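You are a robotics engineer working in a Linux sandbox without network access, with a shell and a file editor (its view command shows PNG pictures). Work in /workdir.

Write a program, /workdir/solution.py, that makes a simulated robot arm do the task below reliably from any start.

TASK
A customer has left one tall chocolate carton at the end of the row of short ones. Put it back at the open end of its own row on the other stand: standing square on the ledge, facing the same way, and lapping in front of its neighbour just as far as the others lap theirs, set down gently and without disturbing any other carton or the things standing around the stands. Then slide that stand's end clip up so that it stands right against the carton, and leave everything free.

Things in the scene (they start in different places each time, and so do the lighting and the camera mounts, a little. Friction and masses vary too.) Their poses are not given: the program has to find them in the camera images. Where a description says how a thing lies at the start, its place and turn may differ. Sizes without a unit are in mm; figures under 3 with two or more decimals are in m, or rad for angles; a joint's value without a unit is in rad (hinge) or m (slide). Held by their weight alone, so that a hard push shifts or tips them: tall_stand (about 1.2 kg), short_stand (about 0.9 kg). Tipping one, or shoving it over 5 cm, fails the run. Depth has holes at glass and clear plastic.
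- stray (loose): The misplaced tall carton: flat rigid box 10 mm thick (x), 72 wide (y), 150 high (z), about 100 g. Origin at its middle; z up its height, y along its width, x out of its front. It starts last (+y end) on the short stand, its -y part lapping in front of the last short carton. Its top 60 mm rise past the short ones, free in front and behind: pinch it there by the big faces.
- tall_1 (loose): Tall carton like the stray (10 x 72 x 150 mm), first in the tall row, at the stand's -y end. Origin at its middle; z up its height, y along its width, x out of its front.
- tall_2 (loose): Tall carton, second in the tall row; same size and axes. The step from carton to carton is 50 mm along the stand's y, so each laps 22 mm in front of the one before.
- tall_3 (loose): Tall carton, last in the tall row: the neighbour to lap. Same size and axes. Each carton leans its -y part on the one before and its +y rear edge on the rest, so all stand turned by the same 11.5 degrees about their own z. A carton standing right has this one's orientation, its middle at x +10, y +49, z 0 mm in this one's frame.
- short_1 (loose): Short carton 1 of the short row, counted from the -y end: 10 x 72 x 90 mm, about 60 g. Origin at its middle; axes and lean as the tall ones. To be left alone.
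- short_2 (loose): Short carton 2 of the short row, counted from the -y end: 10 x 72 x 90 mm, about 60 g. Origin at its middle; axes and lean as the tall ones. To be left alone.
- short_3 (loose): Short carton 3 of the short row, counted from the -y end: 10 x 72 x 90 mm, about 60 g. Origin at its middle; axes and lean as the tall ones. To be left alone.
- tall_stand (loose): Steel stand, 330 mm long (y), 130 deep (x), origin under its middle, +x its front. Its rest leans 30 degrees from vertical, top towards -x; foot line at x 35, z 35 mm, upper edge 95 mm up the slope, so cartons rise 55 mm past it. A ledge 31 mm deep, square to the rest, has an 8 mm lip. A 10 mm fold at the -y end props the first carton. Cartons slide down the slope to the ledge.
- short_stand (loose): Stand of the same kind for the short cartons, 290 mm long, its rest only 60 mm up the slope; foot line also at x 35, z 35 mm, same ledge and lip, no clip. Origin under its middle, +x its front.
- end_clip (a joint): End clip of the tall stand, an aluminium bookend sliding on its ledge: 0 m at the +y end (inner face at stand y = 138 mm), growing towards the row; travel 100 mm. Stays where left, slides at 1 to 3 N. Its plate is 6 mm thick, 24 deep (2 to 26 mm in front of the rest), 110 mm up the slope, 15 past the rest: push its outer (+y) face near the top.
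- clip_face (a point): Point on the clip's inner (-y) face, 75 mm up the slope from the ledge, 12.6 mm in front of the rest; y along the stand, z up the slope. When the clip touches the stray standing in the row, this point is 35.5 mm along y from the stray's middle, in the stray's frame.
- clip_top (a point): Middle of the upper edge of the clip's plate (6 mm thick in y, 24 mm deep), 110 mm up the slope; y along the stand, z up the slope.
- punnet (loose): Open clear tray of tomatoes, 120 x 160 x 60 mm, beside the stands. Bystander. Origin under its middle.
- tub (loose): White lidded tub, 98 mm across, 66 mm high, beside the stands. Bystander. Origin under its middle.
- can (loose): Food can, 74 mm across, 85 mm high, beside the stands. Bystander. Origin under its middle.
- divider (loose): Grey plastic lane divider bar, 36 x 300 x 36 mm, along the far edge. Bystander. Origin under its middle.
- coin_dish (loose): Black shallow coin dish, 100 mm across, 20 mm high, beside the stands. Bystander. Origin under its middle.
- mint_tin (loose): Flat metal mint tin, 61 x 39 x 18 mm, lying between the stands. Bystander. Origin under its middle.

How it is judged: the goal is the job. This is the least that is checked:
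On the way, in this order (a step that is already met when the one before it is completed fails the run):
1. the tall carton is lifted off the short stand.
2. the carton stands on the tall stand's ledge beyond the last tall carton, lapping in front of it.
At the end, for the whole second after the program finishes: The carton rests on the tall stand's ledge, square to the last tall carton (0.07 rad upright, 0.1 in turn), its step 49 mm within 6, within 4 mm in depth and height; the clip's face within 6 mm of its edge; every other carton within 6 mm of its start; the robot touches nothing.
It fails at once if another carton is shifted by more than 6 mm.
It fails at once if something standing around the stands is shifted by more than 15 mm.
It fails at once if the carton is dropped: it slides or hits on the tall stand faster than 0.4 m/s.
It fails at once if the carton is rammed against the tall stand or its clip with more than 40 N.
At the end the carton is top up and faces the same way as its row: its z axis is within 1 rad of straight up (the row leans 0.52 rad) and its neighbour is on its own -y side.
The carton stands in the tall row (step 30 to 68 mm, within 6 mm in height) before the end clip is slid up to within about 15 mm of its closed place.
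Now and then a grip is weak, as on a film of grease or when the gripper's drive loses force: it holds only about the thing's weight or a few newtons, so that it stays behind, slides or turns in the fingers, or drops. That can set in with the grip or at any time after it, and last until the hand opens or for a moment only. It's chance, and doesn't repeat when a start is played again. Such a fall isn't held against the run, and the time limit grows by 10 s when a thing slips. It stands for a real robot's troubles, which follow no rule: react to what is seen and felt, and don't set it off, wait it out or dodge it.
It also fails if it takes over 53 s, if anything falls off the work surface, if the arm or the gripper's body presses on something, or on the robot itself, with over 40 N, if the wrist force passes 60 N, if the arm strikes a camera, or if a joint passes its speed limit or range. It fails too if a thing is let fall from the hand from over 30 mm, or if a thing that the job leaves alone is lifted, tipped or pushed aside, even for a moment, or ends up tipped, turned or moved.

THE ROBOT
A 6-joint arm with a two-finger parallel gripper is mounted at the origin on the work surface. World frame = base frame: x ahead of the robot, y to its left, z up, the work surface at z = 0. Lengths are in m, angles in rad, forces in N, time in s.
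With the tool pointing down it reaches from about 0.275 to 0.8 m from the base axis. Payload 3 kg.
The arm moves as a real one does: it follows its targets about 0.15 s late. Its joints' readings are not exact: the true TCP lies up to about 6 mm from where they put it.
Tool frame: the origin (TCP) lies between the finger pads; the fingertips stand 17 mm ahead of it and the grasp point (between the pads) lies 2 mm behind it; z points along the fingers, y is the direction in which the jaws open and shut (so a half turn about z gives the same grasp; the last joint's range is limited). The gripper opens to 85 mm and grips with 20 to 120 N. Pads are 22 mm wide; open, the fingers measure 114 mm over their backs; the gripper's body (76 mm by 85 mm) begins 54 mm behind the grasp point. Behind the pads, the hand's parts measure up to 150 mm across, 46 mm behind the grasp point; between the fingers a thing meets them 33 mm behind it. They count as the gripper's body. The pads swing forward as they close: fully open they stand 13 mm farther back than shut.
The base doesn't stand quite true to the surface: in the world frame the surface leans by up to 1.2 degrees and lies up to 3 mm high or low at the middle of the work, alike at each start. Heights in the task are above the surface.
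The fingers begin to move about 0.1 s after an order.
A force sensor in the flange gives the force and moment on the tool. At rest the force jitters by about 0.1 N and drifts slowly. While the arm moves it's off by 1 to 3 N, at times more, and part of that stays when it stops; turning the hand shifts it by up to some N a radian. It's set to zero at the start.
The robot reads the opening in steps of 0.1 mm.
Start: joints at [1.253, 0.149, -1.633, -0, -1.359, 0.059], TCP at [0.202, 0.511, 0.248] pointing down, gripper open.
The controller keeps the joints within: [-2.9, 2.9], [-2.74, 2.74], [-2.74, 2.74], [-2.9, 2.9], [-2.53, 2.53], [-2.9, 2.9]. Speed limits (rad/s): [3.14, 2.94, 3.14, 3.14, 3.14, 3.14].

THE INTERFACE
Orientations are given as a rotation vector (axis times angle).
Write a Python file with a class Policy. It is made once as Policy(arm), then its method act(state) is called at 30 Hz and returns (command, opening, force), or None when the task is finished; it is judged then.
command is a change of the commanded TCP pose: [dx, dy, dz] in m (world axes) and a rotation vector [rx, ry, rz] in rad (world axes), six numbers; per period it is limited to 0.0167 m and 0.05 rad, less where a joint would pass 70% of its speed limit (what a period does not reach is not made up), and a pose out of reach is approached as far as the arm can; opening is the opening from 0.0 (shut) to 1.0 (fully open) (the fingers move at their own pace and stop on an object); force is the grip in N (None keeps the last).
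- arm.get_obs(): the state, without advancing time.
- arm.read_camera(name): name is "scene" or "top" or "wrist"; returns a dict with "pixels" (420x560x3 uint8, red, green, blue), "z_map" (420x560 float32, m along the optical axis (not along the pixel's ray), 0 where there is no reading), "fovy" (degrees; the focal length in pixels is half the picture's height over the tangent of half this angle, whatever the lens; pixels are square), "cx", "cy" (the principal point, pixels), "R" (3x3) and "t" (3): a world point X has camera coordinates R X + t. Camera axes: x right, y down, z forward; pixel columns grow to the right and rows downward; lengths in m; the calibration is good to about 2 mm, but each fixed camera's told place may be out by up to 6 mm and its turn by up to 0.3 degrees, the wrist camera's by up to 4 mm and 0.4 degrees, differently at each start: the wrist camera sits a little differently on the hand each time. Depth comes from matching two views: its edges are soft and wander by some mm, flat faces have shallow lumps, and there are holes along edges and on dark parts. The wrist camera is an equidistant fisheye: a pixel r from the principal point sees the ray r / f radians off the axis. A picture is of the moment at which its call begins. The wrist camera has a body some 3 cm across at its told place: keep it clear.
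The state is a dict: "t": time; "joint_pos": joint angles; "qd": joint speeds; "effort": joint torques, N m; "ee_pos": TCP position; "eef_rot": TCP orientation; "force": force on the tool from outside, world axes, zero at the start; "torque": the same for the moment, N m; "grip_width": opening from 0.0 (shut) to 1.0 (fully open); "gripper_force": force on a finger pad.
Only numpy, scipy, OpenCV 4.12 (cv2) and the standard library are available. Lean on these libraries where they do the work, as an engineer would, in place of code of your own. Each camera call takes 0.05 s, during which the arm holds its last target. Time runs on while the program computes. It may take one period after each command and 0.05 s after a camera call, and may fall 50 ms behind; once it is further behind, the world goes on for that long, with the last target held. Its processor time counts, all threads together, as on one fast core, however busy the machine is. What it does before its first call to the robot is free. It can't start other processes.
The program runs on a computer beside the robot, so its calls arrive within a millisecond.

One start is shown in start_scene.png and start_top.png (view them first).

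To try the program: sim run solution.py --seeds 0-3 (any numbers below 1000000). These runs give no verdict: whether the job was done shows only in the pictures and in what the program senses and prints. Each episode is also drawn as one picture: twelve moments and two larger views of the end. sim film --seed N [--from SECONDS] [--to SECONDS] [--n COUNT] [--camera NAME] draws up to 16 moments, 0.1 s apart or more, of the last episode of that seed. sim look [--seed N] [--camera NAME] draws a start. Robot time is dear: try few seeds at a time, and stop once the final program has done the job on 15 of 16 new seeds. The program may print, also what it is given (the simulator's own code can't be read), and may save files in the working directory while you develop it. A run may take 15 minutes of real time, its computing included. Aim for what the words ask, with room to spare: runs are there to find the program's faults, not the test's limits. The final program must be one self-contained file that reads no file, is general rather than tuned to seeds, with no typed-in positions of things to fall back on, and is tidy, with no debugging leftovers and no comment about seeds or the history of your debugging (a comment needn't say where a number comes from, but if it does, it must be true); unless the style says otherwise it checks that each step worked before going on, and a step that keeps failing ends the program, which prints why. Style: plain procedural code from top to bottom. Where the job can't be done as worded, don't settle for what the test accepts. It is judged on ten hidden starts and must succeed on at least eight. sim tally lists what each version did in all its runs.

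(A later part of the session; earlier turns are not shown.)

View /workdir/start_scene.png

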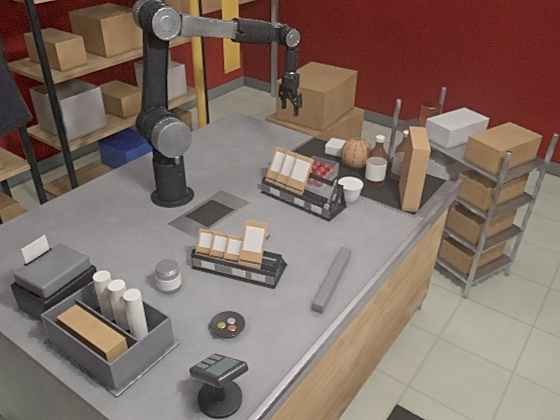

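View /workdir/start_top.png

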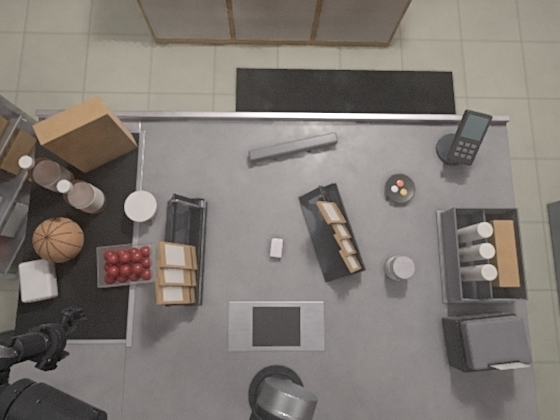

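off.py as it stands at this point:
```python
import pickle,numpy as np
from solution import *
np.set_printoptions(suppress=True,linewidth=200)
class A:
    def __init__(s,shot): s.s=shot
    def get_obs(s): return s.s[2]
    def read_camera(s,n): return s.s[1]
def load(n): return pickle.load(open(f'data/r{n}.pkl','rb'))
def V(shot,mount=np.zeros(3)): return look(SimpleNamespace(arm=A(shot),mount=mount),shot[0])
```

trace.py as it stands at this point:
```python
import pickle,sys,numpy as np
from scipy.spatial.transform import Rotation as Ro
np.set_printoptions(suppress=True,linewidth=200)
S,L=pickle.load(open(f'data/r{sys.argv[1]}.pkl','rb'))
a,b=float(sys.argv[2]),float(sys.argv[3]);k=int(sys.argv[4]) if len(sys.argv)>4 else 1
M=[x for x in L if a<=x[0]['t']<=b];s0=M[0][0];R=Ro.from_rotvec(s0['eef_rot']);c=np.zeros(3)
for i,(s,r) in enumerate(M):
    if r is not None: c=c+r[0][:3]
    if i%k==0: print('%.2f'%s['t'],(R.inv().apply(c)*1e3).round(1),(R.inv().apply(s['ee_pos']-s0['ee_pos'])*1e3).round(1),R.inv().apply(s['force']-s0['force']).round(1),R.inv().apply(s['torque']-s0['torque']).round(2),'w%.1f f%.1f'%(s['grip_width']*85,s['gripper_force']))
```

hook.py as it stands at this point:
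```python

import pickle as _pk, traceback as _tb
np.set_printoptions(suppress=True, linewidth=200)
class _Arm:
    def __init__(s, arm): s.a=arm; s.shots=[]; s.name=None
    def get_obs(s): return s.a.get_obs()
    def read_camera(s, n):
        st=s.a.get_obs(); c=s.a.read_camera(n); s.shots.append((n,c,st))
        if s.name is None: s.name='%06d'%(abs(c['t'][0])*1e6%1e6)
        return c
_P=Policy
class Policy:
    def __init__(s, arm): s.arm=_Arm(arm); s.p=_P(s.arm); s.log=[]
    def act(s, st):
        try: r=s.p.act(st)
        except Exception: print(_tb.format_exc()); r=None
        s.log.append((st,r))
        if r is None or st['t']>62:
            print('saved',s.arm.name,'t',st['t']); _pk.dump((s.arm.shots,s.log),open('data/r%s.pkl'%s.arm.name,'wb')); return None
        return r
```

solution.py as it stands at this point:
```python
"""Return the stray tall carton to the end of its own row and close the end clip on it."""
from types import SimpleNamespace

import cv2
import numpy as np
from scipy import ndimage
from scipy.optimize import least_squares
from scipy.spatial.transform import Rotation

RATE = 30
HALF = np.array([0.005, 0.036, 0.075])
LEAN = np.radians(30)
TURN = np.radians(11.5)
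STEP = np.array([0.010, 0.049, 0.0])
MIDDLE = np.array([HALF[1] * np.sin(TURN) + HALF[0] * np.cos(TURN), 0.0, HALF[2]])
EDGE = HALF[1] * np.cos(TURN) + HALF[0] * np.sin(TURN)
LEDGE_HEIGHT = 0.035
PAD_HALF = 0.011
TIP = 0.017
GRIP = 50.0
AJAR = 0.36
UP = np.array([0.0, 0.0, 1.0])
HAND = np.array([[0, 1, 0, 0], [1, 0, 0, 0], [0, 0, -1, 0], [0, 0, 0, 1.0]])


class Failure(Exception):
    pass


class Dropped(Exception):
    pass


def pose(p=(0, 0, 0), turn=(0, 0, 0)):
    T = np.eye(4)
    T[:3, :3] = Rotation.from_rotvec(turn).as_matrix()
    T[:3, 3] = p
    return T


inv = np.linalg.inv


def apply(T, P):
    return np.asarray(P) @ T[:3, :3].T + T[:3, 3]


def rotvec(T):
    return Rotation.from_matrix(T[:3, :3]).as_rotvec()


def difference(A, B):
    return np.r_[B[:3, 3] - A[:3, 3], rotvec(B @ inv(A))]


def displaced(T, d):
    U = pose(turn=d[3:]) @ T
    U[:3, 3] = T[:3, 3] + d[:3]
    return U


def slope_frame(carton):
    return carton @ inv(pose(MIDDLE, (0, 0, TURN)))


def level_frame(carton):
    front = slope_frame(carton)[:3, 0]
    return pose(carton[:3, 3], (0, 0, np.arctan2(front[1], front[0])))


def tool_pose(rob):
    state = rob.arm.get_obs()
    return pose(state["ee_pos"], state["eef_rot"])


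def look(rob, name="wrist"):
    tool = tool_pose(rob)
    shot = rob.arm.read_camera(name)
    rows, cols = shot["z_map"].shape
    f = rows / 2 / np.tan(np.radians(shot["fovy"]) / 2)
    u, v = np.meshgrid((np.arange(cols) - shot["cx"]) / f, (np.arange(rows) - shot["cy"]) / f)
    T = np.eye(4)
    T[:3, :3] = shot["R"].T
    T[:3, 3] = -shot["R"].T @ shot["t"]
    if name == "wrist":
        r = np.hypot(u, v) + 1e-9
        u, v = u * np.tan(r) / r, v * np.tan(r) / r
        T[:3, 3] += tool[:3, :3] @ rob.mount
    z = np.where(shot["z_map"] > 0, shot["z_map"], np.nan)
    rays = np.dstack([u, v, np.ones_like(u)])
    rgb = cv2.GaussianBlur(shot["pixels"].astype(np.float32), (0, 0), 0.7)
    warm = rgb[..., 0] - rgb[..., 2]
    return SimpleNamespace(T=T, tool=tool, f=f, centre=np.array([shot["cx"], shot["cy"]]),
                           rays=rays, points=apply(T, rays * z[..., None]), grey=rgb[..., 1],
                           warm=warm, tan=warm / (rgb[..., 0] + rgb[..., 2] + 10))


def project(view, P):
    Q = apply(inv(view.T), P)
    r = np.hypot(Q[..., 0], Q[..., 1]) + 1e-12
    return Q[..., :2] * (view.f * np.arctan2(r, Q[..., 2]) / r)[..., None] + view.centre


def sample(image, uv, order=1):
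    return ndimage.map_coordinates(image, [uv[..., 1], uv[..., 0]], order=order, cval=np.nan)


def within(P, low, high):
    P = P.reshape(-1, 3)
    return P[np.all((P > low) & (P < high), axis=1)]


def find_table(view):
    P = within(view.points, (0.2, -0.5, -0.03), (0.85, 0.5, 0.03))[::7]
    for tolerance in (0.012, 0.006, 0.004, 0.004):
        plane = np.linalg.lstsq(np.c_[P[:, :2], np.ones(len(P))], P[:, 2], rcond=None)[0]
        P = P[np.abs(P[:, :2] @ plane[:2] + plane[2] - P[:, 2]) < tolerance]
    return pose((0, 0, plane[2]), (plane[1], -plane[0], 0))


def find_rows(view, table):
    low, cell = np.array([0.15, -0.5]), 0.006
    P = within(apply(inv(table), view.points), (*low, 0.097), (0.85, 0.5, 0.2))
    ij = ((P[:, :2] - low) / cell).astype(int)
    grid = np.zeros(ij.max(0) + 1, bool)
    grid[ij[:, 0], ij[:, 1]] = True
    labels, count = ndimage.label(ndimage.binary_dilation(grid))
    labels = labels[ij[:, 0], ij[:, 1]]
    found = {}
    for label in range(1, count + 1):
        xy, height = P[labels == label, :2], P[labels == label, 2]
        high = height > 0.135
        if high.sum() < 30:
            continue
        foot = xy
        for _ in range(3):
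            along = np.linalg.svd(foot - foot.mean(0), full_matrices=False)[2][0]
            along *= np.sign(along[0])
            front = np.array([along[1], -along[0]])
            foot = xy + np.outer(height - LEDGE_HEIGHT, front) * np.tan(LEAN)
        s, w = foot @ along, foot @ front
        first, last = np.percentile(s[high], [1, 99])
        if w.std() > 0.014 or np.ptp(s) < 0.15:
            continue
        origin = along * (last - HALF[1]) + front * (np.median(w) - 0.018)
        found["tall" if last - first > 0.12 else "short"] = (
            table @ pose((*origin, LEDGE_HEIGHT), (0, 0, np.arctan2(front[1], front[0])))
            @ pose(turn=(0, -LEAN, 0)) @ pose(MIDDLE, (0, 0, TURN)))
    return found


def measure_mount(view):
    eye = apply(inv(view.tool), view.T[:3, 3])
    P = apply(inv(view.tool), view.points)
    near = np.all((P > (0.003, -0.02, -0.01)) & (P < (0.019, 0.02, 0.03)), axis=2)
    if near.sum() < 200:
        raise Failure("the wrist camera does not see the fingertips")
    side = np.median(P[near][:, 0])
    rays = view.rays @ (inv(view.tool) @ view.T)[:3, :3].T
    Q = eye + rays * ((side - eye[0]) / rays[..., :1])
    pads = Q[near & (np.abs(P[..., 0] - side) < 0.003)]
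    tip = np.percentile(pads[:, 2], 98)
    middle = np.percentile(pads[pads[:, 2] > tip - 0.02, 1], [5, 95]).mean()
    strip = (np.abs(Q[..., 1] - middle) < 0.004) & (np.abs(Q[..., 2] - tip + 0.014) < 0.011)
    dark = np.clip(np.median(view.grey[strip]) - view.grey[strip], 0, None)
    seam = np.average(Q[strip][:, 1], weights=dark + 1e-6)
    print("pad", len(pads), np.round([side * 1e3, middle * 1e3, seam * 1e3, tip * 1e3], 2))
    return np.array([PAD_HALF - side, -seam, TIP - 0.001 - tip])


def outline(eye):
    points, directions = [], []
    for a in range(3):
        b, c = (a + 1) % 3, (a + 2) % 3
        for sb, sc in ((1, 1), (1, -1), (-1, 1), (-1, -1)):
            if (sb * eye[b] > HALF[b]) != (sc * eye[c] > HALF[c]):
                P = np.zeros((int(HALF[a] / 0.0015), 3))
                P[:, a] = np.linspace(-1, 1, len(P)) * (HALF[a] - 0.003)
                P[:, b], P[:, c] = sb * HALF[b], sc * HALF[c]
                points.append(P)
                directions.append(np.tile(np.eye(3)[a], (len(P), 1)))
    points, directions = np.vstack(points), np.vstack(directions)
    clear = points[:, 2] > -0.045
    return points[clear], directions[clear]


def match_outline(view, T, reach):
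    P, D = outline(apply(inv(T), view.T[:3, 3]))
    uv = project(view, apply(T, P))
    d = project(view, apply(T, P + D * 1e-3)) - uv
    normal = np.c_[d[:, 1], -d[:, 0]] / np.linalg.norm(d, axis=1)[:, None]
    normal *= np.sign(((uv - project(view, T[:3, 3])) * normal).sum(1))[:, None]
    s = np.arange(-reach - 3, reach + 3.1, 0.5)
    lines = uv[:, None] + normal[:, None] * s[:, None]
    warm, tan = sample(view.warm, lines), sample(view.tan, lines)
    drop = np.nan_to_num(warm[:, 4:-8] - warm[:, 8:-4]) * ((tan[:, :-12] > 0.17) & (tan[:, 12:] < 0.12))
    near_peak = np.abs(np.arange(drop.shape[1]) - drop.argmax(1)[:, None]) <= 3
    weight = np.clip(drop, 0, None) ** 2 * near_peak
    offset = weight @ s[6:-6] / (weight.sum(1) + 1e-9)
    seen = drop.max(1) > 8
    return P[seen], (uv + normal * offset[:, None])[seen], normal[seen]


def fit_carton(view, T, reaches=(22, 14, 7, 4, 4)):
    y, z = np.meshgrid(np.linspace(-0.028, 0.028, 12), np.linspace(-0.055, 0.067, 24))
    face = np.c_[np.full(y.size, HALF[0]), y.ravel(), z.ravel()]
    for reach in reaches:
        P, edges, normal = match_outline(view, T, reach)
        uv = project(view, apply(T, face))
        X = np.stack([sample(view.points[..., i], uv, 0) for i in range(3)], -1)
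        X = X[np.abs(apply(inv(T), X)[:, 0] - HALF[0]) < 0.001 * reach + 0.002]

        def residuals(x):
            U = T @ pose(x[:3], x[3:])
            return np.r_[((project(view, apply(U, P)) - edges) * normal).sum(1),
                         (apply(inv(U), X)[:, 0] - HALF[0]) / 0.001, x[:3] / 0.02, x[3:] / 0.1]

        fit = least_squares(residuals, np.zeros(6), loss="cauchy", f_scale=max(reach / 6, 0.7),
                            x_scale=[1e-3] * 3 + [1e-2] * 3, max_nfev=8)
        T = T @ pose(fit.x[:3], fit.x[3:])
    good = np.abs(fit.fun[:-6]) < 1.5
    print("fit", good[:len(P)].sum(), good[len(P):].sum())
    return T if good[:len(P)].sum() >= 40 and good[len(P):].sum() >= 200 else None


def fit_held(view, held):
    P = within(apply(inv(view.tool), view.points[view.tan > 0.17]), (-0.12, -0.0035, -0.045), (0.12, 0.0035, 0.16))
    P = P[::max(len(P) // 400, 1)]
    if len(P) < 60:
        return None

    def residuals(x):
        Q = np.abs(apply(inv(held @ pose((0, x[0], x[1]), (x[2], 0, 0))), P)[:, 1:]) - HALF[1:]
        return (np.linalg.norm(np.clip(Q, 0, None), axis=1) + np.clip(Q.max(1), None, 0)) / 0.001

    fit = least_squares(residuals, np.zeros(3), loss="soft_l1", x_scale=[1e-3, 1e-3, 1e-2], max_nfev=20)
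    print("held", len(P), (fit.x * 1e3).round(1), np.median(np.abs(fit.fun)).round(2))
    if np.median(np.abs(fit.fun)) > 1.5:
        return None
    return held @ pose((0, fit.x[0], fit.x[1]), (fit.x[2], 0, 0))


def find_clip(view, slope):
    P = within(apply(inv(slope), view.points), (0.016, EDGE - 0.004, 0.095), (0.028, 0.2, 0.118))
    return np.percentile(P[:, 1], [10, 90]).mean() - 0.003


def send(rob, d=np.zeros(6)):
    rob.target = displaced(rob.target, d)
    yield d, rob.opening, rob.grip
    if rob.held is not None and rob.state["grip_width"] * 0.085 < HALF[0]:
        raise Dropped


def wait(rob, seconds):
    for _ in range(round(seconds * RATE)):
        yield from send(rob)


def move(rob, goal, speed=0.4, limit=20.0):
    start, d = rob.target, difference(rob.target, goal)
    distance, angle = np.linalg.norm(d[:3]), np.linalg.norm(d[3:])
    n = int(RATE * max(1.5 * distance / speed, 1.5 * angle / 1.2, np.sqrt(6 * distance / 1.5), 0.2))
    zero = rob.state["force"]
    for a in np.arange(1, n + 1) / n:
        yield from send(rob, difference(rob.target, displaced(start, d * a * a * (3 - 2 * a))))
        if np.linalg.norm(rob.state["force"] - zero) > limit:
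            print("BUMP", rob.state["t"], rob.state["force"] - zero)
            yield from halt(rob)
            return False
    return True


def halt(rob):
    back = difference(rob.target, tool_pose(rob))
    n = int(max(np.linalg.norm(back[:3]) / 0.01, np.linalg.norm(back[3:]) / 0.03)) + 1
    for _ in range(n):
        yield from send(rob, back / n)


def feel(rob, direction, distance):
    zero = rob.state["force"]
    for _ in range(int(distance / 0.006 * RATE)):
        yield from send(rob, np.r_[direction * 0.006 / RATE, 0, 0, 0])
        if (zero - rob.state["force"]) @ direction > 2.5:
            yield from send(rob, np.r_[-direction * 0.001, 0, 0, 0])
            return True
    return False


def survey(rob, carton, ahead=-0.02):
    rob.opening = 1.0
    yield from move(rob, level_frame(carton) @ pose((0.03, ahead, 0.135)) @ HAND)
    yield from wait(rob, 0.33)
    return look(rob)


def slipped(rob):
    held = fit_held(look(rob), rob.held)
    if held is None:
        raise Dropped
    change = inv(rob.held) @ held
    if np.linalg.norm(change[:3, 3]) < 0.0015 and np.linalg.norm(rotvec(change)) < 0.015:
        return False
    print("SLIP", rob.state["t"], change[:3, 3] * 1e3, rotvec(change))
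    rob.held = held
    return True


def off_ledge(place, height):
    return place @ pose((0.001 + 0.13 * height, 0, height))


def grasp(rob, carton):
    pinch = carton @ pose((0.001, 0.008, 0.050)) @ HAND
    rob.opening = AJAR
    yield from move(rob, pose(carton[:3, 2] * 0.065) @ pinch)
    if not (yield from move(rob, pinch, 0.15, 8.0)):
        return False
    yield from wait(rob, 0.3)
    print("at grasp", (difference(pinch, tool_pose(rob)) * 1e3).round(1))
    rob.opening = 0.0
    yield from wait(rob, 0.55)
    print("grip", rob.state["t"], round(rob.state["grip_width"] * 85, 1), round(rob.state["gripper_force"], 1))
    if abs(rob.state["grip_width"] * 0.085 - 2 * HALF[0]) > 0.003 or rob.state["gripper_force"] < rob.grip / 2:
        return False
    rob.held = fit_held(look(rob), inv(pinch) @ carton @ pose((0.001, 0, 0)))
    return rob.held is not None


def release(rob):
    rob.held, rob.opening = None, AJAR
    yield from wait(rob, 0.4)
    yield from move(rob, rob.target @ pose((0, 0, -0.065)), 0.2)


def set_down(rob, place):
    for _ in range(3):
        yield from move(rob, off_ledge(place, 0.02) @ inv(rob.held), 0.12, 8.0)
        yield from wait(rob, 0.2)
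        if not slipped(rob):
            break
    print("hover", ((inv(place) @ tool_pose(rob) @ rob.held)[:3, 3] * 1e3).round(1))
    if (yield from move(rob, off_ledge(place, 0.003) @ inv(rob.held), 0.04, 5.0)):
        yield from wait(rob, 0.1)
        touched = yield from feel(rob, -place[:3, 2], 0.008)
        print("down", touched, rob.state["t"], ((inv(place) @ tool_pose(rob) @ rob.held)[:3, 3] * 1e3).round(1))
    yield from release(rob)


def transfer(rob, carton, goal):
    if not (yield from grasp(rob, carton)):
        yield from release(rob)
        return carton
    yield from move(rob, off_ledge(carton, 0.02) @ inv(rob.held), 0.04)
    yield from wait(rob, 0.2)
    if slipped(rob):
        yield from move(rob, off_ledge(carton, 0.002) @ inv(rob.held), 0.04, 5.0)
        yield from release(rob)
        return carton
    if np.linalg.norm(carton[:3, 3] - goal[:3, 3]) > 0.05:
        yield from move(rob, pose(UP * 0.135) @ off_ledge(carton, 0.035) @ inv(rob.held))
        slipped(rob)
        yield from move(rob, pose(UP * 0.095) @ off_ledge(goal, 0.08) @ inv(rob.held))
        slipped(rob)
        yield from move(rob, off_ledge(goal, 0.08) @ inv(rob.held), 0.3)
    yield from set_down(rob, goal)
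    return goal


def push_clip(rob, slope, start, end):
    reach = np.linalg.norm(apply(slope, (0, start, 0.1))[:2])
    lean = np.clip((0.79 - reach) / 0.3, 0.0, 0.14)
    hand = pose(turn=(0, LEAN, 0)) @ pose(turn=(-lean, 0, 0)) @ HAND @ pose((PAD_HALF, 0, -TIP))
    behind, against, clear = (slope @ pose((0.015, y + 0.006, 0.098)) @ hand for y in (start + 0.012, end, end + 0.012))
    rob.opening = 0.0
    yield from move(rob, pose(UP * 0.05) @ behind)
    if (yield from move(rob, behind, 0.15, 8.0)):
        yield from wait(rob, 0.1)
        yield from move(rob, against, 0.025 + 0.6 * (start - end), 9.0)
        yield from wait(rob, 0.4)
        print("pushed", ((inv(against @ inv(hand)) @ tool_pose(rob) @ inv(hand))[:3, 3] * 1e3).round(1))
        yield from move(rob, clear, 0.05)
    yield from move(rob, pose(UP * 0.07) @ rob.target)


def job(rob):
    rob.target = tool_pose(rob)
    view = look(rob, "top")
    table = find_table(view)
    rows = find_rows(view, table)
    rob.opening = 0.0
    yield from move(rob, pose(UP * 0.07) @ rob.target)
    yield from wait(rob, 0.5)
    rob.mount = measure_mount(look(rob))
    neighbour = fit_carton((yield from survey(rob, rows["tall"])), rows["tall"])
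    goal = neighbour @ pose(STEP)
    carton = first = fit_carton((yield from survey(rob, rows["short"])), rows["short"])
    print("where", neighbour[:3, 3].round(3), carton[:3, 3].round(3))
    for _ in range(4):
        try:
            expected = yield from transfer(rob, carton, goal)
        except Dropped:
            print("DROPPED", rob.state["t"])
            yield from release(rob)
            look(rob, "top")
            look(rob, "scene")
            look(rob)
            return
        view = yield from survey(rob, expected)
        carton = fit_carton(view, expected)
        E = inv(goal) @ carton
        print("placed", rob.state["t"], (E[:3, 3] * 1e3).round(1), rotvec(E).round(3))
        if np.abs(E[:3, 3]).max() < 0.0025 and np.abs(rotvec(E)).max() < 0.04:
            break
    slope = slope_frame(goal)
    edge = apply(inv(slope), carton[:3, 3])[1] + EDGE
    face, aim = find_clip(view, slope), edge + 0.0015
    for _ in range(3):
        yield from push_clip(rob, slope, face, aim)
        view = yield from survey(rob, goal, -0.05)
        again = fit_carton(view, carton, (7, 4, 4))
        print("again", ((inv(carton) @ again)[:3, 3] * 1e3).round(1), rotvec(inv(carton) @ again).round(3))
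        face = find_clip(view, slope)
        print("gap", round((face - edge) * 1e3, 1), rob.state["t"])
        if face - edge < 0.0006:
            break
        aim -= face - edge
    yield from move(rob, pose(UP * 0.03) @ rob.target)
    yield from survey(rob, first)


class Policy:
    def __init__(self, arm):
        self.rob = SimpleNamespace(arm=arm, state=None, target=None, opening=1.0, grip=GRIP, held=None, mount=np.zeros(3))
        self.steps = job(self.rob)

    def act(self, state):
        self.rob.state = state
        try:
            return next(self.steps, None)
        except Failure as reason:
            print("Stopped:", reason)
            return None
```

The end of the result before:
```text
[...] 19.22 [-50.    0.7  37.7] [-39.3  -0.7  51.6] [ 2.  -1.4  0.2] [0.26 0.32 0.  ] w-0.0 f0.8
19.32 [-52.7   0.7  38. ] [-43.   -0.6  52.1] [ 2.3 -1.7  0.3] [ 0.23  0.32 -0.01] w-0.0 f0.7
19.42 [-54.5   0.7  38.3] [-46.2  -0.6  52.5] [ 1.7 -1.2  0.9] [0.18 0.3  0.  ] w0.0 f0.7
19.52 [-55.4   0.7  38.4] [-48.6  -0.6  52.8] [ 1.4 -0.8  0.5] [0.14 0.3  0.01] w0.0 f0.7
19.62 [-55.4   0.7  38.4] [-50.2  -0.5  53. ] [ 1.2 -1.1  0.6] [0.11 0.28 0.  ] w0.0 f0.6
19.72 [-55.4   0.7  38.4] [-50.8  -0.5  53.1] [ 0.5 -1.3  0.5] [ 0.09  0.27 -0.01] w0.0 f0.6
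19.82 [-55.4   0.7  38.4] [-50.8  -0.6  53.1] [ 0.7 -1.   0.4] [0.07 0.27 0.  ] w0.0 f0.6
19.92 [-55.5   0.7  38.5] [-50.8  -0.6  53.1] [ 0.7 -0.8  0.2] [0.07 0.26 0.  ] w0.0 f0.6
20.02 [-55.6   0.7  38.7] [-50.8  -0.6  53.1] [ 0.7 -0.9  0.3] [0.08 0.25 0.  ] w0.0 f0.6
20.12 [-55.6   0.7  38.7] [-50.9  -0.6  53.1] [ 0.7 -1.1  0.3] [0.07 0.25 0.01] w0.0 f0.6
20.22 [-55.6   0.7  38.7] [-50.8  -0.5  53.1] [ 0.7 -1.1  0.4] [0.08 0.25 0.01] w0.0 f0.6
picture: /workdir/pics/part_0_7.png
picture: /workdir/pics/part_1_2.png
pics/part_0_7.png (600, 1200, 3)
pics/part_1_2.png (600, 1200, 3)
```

```bash
cd /workdir; cat > t7.py <<'E'
from off import *
out=[]
for n in('000636','021897','017503','001243','022298','018547'):
    S,L=load(n)
    o=[S[i][1]['pixels'][...,1] for i in(3,-1)]
    print(((S[3][2]['ee_pos']-S[-1][2]['ee_pos'])*1e3).round(1))
    o=[np.clip(128+3*(a.astype(float)-cv2.GaussianBlur(a,(0,0),6)),0,255).astype(np.uint8) for a in o]
    out.append(cv2.resize(np.dstack([o[1],o[1],o[0]]),None,fx=1.3,fy=1.3))
cv2.imwrite('m.png',np.vstack([np.hstack(out[:3]),np.hstack(out[3:])]))
E
python3 t7.py
```

View /workdir/m.png

```text
[ 3.4 -1.1  2.9]
[-10.6  -0.2  -0.1]
[-3.2 -3.4  2.6]
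[-0.9 -4.5 -2.1]
[ 0.3 -3.2  1.4]
[-1.  -1.5 -8.9]
```

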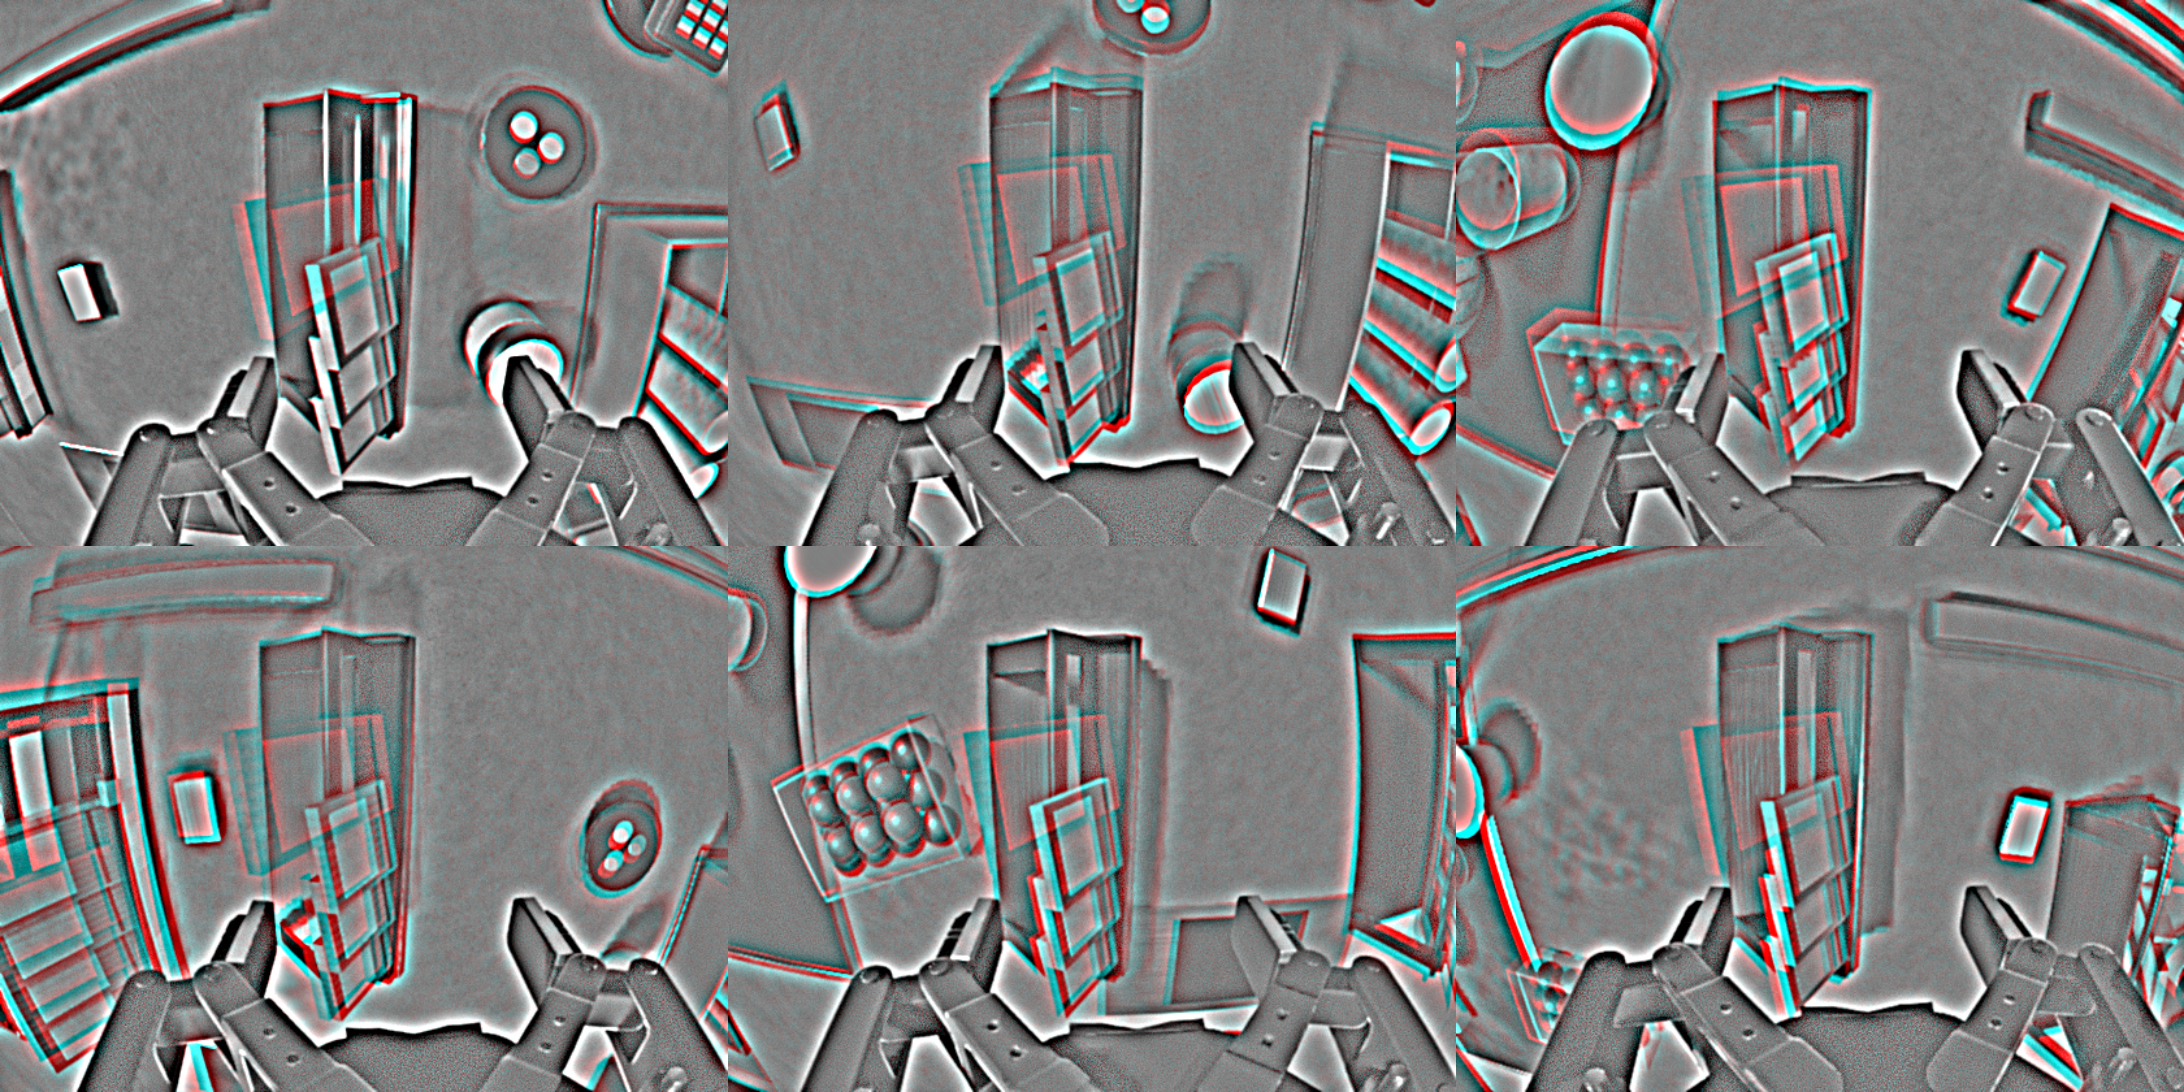

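```bash
cd /workdir; python3 - <<'E'
s=open('solution.py').read()
s=s.replace('''    yield from move(rob, pose(UP * 0.03) @ rob.target)
    yield from survey(rob, first)
''','').replace('carton = first = ','carton = ')
open('solution.py','w').write(s)
E
cat > hook.py <<'E'

import pickle as _pk, traceback as _tb
np.set_printoptions(suppress=True, linewidth=200)
class _Arm:
    def __init__(s, arm): s.a=arm; s.shots=[]; s.name=None
    def get_obs(s): return s.a.get_obs()
    def read_camera(s, n):
        st=s.a.get_obs(); c=s.a.read_camera(n); s.shots.append((n,c,st))
        if s.name is None: s.name='%06d'%(abs(c['t'][0])*1e6%1e6)
        return c
_P=Policy
class Policy:
    def __init__(s, arm): s.arm=_Arm(arm); s.p=_P(s.arm); s.log=[]; s.g=None; s.audit=[]
    def park(s):
        rob=s.p.rob; rob.held=None; rob.opening=1.0
        print('END t',rob.state['t'])
        _pk.dump((s.arm.shots,s.log),open('data/r%s.pkl'%s.arm.name,'wb'))
        yield from move(rob,pose(UP*0.06)@rob.target); yield from move(rob,pose(UP*0.06)@s.home); yield from move(rob,s.home); yield from wait(rob,0.3)
        s.audit.append({n:s.arm.a.read_camera(n) for n in('top','scene')})
        _pk.dump(s.audit,open('data/a%s.pkl'%s.arm.name,'wb')); print('saved',s.arm.name)
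    def act(s, st):
        if not s.audit:
            s.home=pose(st['ee_pos'],st['eef_rot']); s.audit.append({n:s.arm.a.read_camera(n) for n in('top','scene')})
        if s.g is None:
            try: r=s.p.act(st)
            except Exception: print(_tb.format_exc()); r=None
            s.log.append((st,r))
            if r is not None: return r
            s.g=s.park()
        s.p.rob.state=st
        return next(s.g,None)
E
cat > audit.py <<'E'
from off import *
import sys,io,contextlib
def shift(a,b,v,P):
    uv=(lambda Q:Q[:,:2]/Q[:,2:]*v.f+v.centre)(apply(inv(v.T),P));m=np.zeros(a.shape,np.uint8);cv2.fillConvexPoly(m,cv2.convexHull(np.rint(uv).astype(np.int32)),1)
    a,b=[cv2.GaussianBlur(x,(0,0),.8)-cv2.GaussianBlur(x,(0,0),3) for x in(a,b)];I=np.argwhere(m>0).astype(float)
    r=least_squares(lambda x:ndimage.map_coordinates(b,(I+x[:2]).T,order=3)*x[2]-a[m>0],[0,0,1.],loss='soft_l1',f_scale=2,diff_step=None)
    return r.x[:2]*np.linalg.norm(P.mean(0)-v.T[:3,3])/v.f*1e3
ims=[]
for n in sys.argv[1:]:
    A_=pickle.load(open(f'data/a{n}.pkl','rb'));S,L=load(n);st=S[0][2];txt=n
    for cam in('top','scene'):
        v=V((cam,A_[0][cam],st));vt=V(S[0]);rows=find_rows(vt,find_table(vt));a,b=[x[cam]['pixels'].astype(np.float32)[...,1] for x in A_];txt+=' | '+cam
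        for key,off,top in(('tall',[0,0,0],.075),('tall',[-.02,-.098,0],.075),('short',[-.01,-.055,0],.012),('short',[-.03,-.147,0],.012)):
            P=apply(rows[key],np.array([[x,y,z] for x in(-.006,.006) for y in(-.036,.0) for z in(-.05,top)])+off)
            txt+=' %4.1f'%np.linalg.norm(shift(a,b,v,P))
    print(txt)
    ims.append(np.hstack([A_[1]['scene']['pixels'][130:350,130:430,::-1],cv2.absdiff(A_[0]['top']['pixels'],A_[1]['top']['pixels'])[110:330,110:450]*2,cv2.resize(S[-1][1]['pixels'][40:330,130:420,::-1],(220,220))]))
if len(ims)%2: ims.append(ims[0]*0)
cv2.imwrite('m.png',np.vstack([np.hstack(ims[i:i+2]) for i in range(0,len(ims),2)]))
E
cat solution.py hook.py > dev.py; sim run dev.py --seeds 2,7 | grep -v -e held -e ' fit'; python3 audit.py 000636 017503
```

```text
seed 2: ran (30.23 s)
  peaks (forces smoothed over 0.04 s; joint_speed as a share of its limit): {'wrist_N': 6.19, 'joint_speed': 0.38}
  printed:
    pad 878 [ 7.21  0.32  0.6  12.94]
    where [0.478 0.189 0.108] [ 0.572 -0.285  0.106]
    at grasp [ 0.1  0.1  0.4  0.2 -0.5  0.3]
    grip 7.5333 9.2 48.6
    hover [ 3.5 -0.  20.8]
    down True 14.15 [1.6 0.3 1.6]
    placed 16.05 [-0.4  0.6  0.7] [ 0.002 -0.002 -0.001]
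    pushed [0.1 0.2 0.7]
    again [-2.  -2.1  0.6] [ 0.005 -0.004  0.021]
    gap 2.9 21.4
    pushed [0.2 0.3 0.6]
    again [-2.1 -2.3  0.7] [ 0.002 -0.002  0.027]
    gap -0.3 25.8833
    END t 25.8833
    saved 000636
seed 7: ran (30.7 s)
  peaks (forces smoothed over 0.04 s; joint_speed as a share of its limit): {'wrist_N': 5.5, 'joint_speed': 0.4}
  printed:
    pad 833 [10.03 -0.89 -1.22 11.81]
    where [ 0.527 -0.085  0.106] [0.609 0.293 0.106]
    at grasp [ 0.2  0.2 -0.1 -0.3  0.   0.1]
    grip 8.1 9.2 49.1
    hover [ 3.9  0.1 20.6]
    BUMP 13.5167 [ 0.14354617 -3.83750714  4.08691663]
    placed 15.45 [-0.2  1.3  0.4] [-0.    -0.003 -0.   ]
    pushed [0.4 0.2 0.6]
    again [-0.4 -2.9 -0.6] [-0.001  0.001  0.004]
    gap 1.8 20.9667
    pushed [-0.7  0.4  1. ]
    again [-0.4 -3.  -0.5] [-0.003  0.002  0.001]
    gap 0.3 25.3833
    END t 25.3833
    saved 017503
seed 2 drawn, picture: /workdir/pics/film_18_2.png
seed 7 drawn, picture: /workdir/pics/film_18_7.png
2 run
000636 | top  2.5  2.5  0.3  0.6 | scene  2.6  2.2  0.2  0.1
017503 | top  3.0  2.9  0.1  0.3 | scene  2.3  2.5  0.1  0.0
```

```bash
cd /workdir; python3 trace.py 017503 15.4 18 1 | cut -c1-130; sim film --seed 7 --from 15.6 --to 20.1 --n 16 --camera scene
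```

```text
15.42 [0. 0. 0.] [0. 0. 0.] [0. 0. 0.] [0. 0. 0.] w85.0 f0.0
15.45 [ 0.8 -0.2  0.3] [-0.   0.1 -0. ] [-0.  -0.3 -0.2] [ 0.01  0.   -0.  ] w85.0 f0.0
15.53 [ 3.2 -0.7  1. ] [-0.   0.6 -0.2] [-0.5 -0.  -0.4] [0.01 0.   0.  ] w85.0 f0.0
15.57 [ 6.9 -1.6  2.2] [-0.   0.8 -0.3] [-0.4 -0.1 -1.1] [ 0.01 -0.   -0.  ] w85.0 f0.0
15.60 [11.9 -2.7  3.8] [ 0.1  1.  -0.5] [-0.7  0.1 -0. ] [-0.   -0.01  0.  ] w85.0 f0.0
15.63 [18.  -4.1  5.7] [ 0.6  1.1 -1.4] [-0.7  0.5  0.7] [ 0.   -0.04  0.  ] w81.5 f0.0
15.67 [25.1 -5.7  8. ] [ 1.9  1.4 -2.7] [-1.3  0.8 -0.4] [-0.   -0.07  0.01] w77.4 f0.0
15.70 [33.  -7.5 10.5] [ 4.2  1.7 -3.7] [-0.5  0.2 -0.6] [ 0.03 -0.07 -0.  ] w72.9 f0.0
15.73 [41.6 -9.4 13.3] [ 7.5  2.3 -3.9] [-0.8  1.6  0.2] [-0.03 -0.09 -0.  ] w68.3 f0.0
15.77 [ 50.7 -11.5  16.2] [12.   2.5 -3.4] [-0.5  0.9 -1.5] [-0.02 -0.06 -0.  ] w63.6 f0.0
15.80 [ 60.3 -13.6  19.2] [17.7  2.1 -2.3] [-1.5  0.5 -0.2] [-0.02 -0.09 -0.02] w58.7 f0.0
15.83 [ 70.2 -15.9  22.4] [24.3  1.2 -0.5] [-0.5  0.7  0.1] [-0.02 -0.06 -0.01] w53.8 f0.0
15.87 [ 80.2 -18.1  25.6] [31.7 -0.2  1.6] [-1.1 -0.2 -1.2] [-0.02 -0.04 -0.01] w48.8 f0.0
15.90 [ 90.2 -20.4  28.8] [40.  -1.8  4.1] [-0.9 -0.2 -0.8] [-0.01 -0.03 -0.01] w43.7 f0.0
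15.93 [100.  -22.6  31.9] [48.8 -3.7  6.8] [-1.8  0.7 -0.9] [-0.02 -0.02 -0.  ] w38.5 f0.0
15.97 [109.6 -24.8  35. ] [58.1 -5.7  9.7] [-1.   1.5 -0.5] [-0.02  0.02  0.01] w33.3 f0.0
16.00 [118.8 -26.9  37.9] [67.8 -7.8 12.8] [-1.6 -1.6 -1.1] [ 0.01  0.02 -0.01] w28.1 f0.0
16.03 [127.4 -28.8  40.7] [ 77.6 -10.   15.9] [-1.3 -0.4 -1.7] [-0.01  0.03 -0.01] w22.8 f0.0
16.07 [135.3 -30.6  43.2] [ 87.5 -12.2  19.1] [-0.9  0.2 -0.6] [-0.01  0.05 -0.01] w17.5 f0.0
16.10 [142.4 -32.2  45.4] [ 97.3 -14.3  22.2] [-0.4 -0.2 -1.1] [ 0.01  0.09 -0.  ] w12.3 f0.0
16.13 [148.5 -33.6  47.4] [106.8 -16.4  25.4] [ 0.4 -0.2  0.1] [ 0.01  0.08 -0.01] w7.1 f0.0
16.17 [153.5 -34.7  49. ] [116.  -18.4  28.5] [-1.2 -0.8 -1.7] [ 0.    0.1  -0.01] w2.2 f0.0
16.20 [157.2 -35.6  50.2] [124.6 -20.3  31.6] [0.9 1.  1.1] [-0.03  0.11 -0.  ] w0.1 f0.0
16.23 [159.5 -36.1  50.9] [132.5 -22.   34.5] [0.8 0.6 0.9] [-0.01  0.13 -0.  ] w0.0 f0.0
16.27 [160.4 -36.3  51.2] [139.6 -23.6  37.2] [ 1.  -1.   1.5] [ 0.01  0.15 -0.01] w0.0 f0.0
16.30 [160.4 -36.3  51.8] [145.7 -25.   39.7] [ 1.2  0.7 -0.3] [-0.02  0.18  0.01] w0.0 f0.0
16.33 [160.4 -36.3  53.6] [150.7 -26.1  42.1] [1.  0.7 0.6] [-0.01  0.19 -0.  ] w0.0 f0.0
16.37 [160.4 -36.3  56.4] [154.5 -27.   44.1] [0.9 0.4 0.8] [-0.02  0.18 -0.01] w0.0 f0.0
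16.40 [160.4 -36.3  59.9] [157.1 -27.7  45.8] [1.2 0.7 0.2] [-0.02  0.18 -0.  ] w0.0 f0.0
16.43 [160.4 -36.3  64.1] [158.7 -28.1  47.3] [ 1.3  0.4 -0.1] [-0.02  0.17 -0.  ] w0.0 f0.0
16.47 [160.4 -36.3  68.8] [159.6 -28.5  48.9] [ 1.2  0.5 -1.1] [-0.02  0.18 -0.01] w0.0 f0.0
16.50 [160.4 -36.3  73.7] [159.5 -29.   50.7] [0.1 0.1 0.6] [-0.01  0.1  -0.01] w0.0 f0.0
16.53 [160.4 -36.3  78.7] [159.5 -29.6  51.9] [ 0.2  0.1 -0.6] [-0.02  0.08 -0.  ] w0.0 f0.0
16.57 [160.4 -36.3  83.6] [159.9 -30.2  53.5] [ 0.1 -0.1 -1.3] [-0.01  0.08 -0.01] w0.0 f0.0
16.60 [160.4 -36.4  88.2] [160.7 -30.7  56.3] [ 0.1  0.6 -1.5] [-0.01  0.09 -0.01] w0.0 f0.0
16.63 [160.4 -36.4  92.4] [161.4 -31.3  60.4] [ 1.2  0.4 -1.8] [-0.03  0.12 -0.  ] w0.0 f0.0
16.67 [160.4 -36.4  96. ] [161.7 -31.8  65.5] [ 1.8  0.  -0.7] [-0.02  0.15  0.01] w0.0 f0.0
16.70 [160.4 -36.4  98.7] [161.6 -32.4  71.2] [ 1.2  0.1 -0.2] [-0.02  0.12 -0.01] w0.0 f0.0
16.73 [160.4 -36.4 100.5] [161.2 -32.9  77. ] [ 1.4  0.  -0.2] [-0.    0.14 -0.01] w0.0 f0.0
16.77 [160.4 -36.4 101.2] [160.7 -33.3  82.7] [0.8 0.9 1. ] [-0.02  0.13  0.01] w0.0 f0.0
16.80 [160.4 -36.4 101.2] [160.3 -33.7  87.8] [1.  0.5 0.5] [-0.03  0.11 -0.01] w0.0 f0.0
16.83 [160.4 -36.4 101.2] [160.  -33.9  92.2] [ 0.4 -0.4  0.7] [-0.    0.12 -0.01] w0.0 f0.0
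16.87 [160.4 -36.4 101.2] [159.7 -34.   95.6] [0.5 0.3 1.1] [ 0.01  0.11 -0.01] w0.0 f0.0
16.90 [160.3 -36.4 101.2] [159.6 -33.9  97.9] [0.1 0.6 0.7] [-0.03  0.11 -0.01] w0.0 f0.0
16.93 [160.  -36.4 101.2] [159.6 -33.8  99.3] [0.2 0.4 0.9] [-0.02  0.12 -0.01] w0.0 f0.0
16.97 [159.6 -36.4 101.2] [159.6 -33.8 100. ] [ 0.1  0.9 -0.1] [-0.03  0.12  0.  ] w0.0 f0.0
17.00 [159.1 -36.4 101.1] [159.8 -33.9 100.1] [ 0.4  1.4 -0.2] [-0.03  0.12 -0.  ] w0.0 f0.0
17.03 [158.4 -36.4 101.1] [159.9 -33.9 100.2] [ 0.4  0.7 -0.6] [-0.02  0.12 -0.01] w0.0 f0.0
17.07 [157.6 -36.4 101.1] [159.9 -33.9 100.4] [ 0.2  0.5 -0.2] [-0.02  0.12 -0.01] w0.0 f0.0
17.10 [156.6 -36.4 101.1] [159.7 -33.9 101. ] [ 0.9  0.4 -0.1] [-0.02  0.13 -0.01] w0.0 f0.0
17.13 [155.6 -36.5 101.1] [159.2 -33.9 101.8] [ 0.2  0.1 -0.3] [-0.02  0.11 -0.01] w0.0 f0.0
17.17 [154.4 -36.5 101. ] [158.5 -33.9 103.1] [ 0.5  1.2 -1.2] [-0.02  0.13 -0.01] w0.0 f0.0
17.20 [153.1 -36.5 101. ] [157.5 -34.  104.6] [ 1.4 -0.2 -0. ] [-0.    0.15 -0.01] w0.0 f0.0
17.23 [151.7 -36.5 101. ] [156.3 -34.1 105.7] [ 1.1  0.3 -0.3] [-0.    0.15 -0.01] w0.0 f0.0
17.27 [150.1 -36.6 101. ] [155.2 -34.2 106.3] [1.3 0.4 0.3] [-0.01  0.15 -0.  ] w0.0 f0.0
17.30 [148.5 -36.6 100.9] [154.  -34.3 106.4] [ 0.9  0.1 -0.4] [-0.01  0.13 -0.01] w0.0 f0.0
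17.33 [146.9 -36.6 100.9] [152.9 -34.3 105.9] [0.1 0.4 0.6] [-0.02  0.12 -0.01] w0.0 f0.0
17.37 [145.1 -36.6 100.8] [151.8 -34.4 105.2] [ 0.9  0.1 -0.1] [-0.01  0.12 -0.01] w0.0 f0.0
17.40 [143.3 -36.7 100.8] [150.6 -34.5 104.3] [0.3 0.5 0.1] [-0.01  0.13 -0.01] w0.0 f0.0
17.43 [141.3 -36.7 100.8] [149.4 -34.6 103.4] [ 0.9  0.6 -0.2] [-0.01  0.13 -0.  ] w0.0 f0.0
17.47 [139.4 -36.7 100.7] [148.1 -34.7 102.6] [4.3 0.8 3. ] [-0.08  0.67 -0.01] w0.0 f1.0
17.50 [137.3 -36.8 100.7] [146.7 -34.8 102. ] [2.3 1.  2.3] [-0.08  0.47 -0.  ] w0.0 f0.8
17.53 [135.3 -36.8 100.6] [145.2 -34.9 101.5] [ 2.2 -0.1  1.8] [-0.07  0.48 -0.02] w0.0 f0.8
17.57 [133.2 -36.8 100.6] [143.4 -35.  101.2] [2.5 0.2 1.5] [-0.09  0.49 -0.02] w0.0 f0.8
17.60 [131.  -36.9 100.5] [141.5 -35.2 100.9] [2.1 0.7 1.5] [-0.12  0.49 -0.03] w0.0 f0.8
17.63 [128.8 -36.9 100.5] [139.6 -35.3 100.7] [2.7 1.4 1.2] [-0.14  0.5  -0.03] w0.0 f0.8
17.67 [126.6 -37.  100.5] [137.5 -35.4 100.5] [2.5 0.9 1.6] [-0.15  0.48 -0.03] w0.0 f0.8
17.70 [124.4 -37.  100.4] [135.5 -35.6 100.4] [2.2 1.3 2.2] [-0.16  0.47 -0.04] w0.0 f0.8
17.73 [122.1 -37.  100.4] [133.4 -35.8 100.3] [2.1 0.7 1.4] [-0.15  0.47 -0.03] w0.0 f0.8
17.77 [119.9 -37.1 100.3] [131.2 -36.  100.2] [2.6 0.4 1.6] [-0.13  0.49 -0.03] w0.0 f0.8
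17.80 [117.6 -37.1 100.3] [129.1 -36.2 100.1] [2.3 0.7 1.8] [-0.14  0.48 -0.04] w0.0 f0.8
17.83 [115.4 -37.2 100.2] [126.9 -36.3 100. ] [3.1 1.  2. ] [-0.13  0.5  -0.02] w0.0 f0.8
17.87 [113.2 -37.2 100.2] [124.7 -36.5  99.9] [2.3 0.9 2.1] [-0.13  0.49 -0.04] w0.0 f0.8
17.90 [111.  -37.2 100.1] [122.5 -36.7  99.8] [ 2.8 -0.1  1.2] [-0.12  0.49 -0.03] w0.0 f0.9
17.93 [108.8 -37.3 100.1] [120.3 -36.9  99.7] [2.7 0.8 1.3] [-0.14  0.48 -0.03] w0.0 f0.8
17.97 [106.6 -37.3 100. ] [118.1 -37.   99.7] [3.2 1.3 1.3] [-0.15  0.49 -0.03] w0.0 f0.8
18.00 [104.5 -37.3 100. ] [115.9 -37.2  99.6] [3.2 1.  0.7] [-0.15  0.5  -0.03] w0.0 f0.8
picture: /workdir/pics/part_2_7.png
```

```bash
cd /workdir; python3 -c "
import cv2;print(cv2.imread('pics/part_2_7.png').shape)"
```

View /workdir/pics/part_2_7.png

```text
(900, 1200, 3)
```

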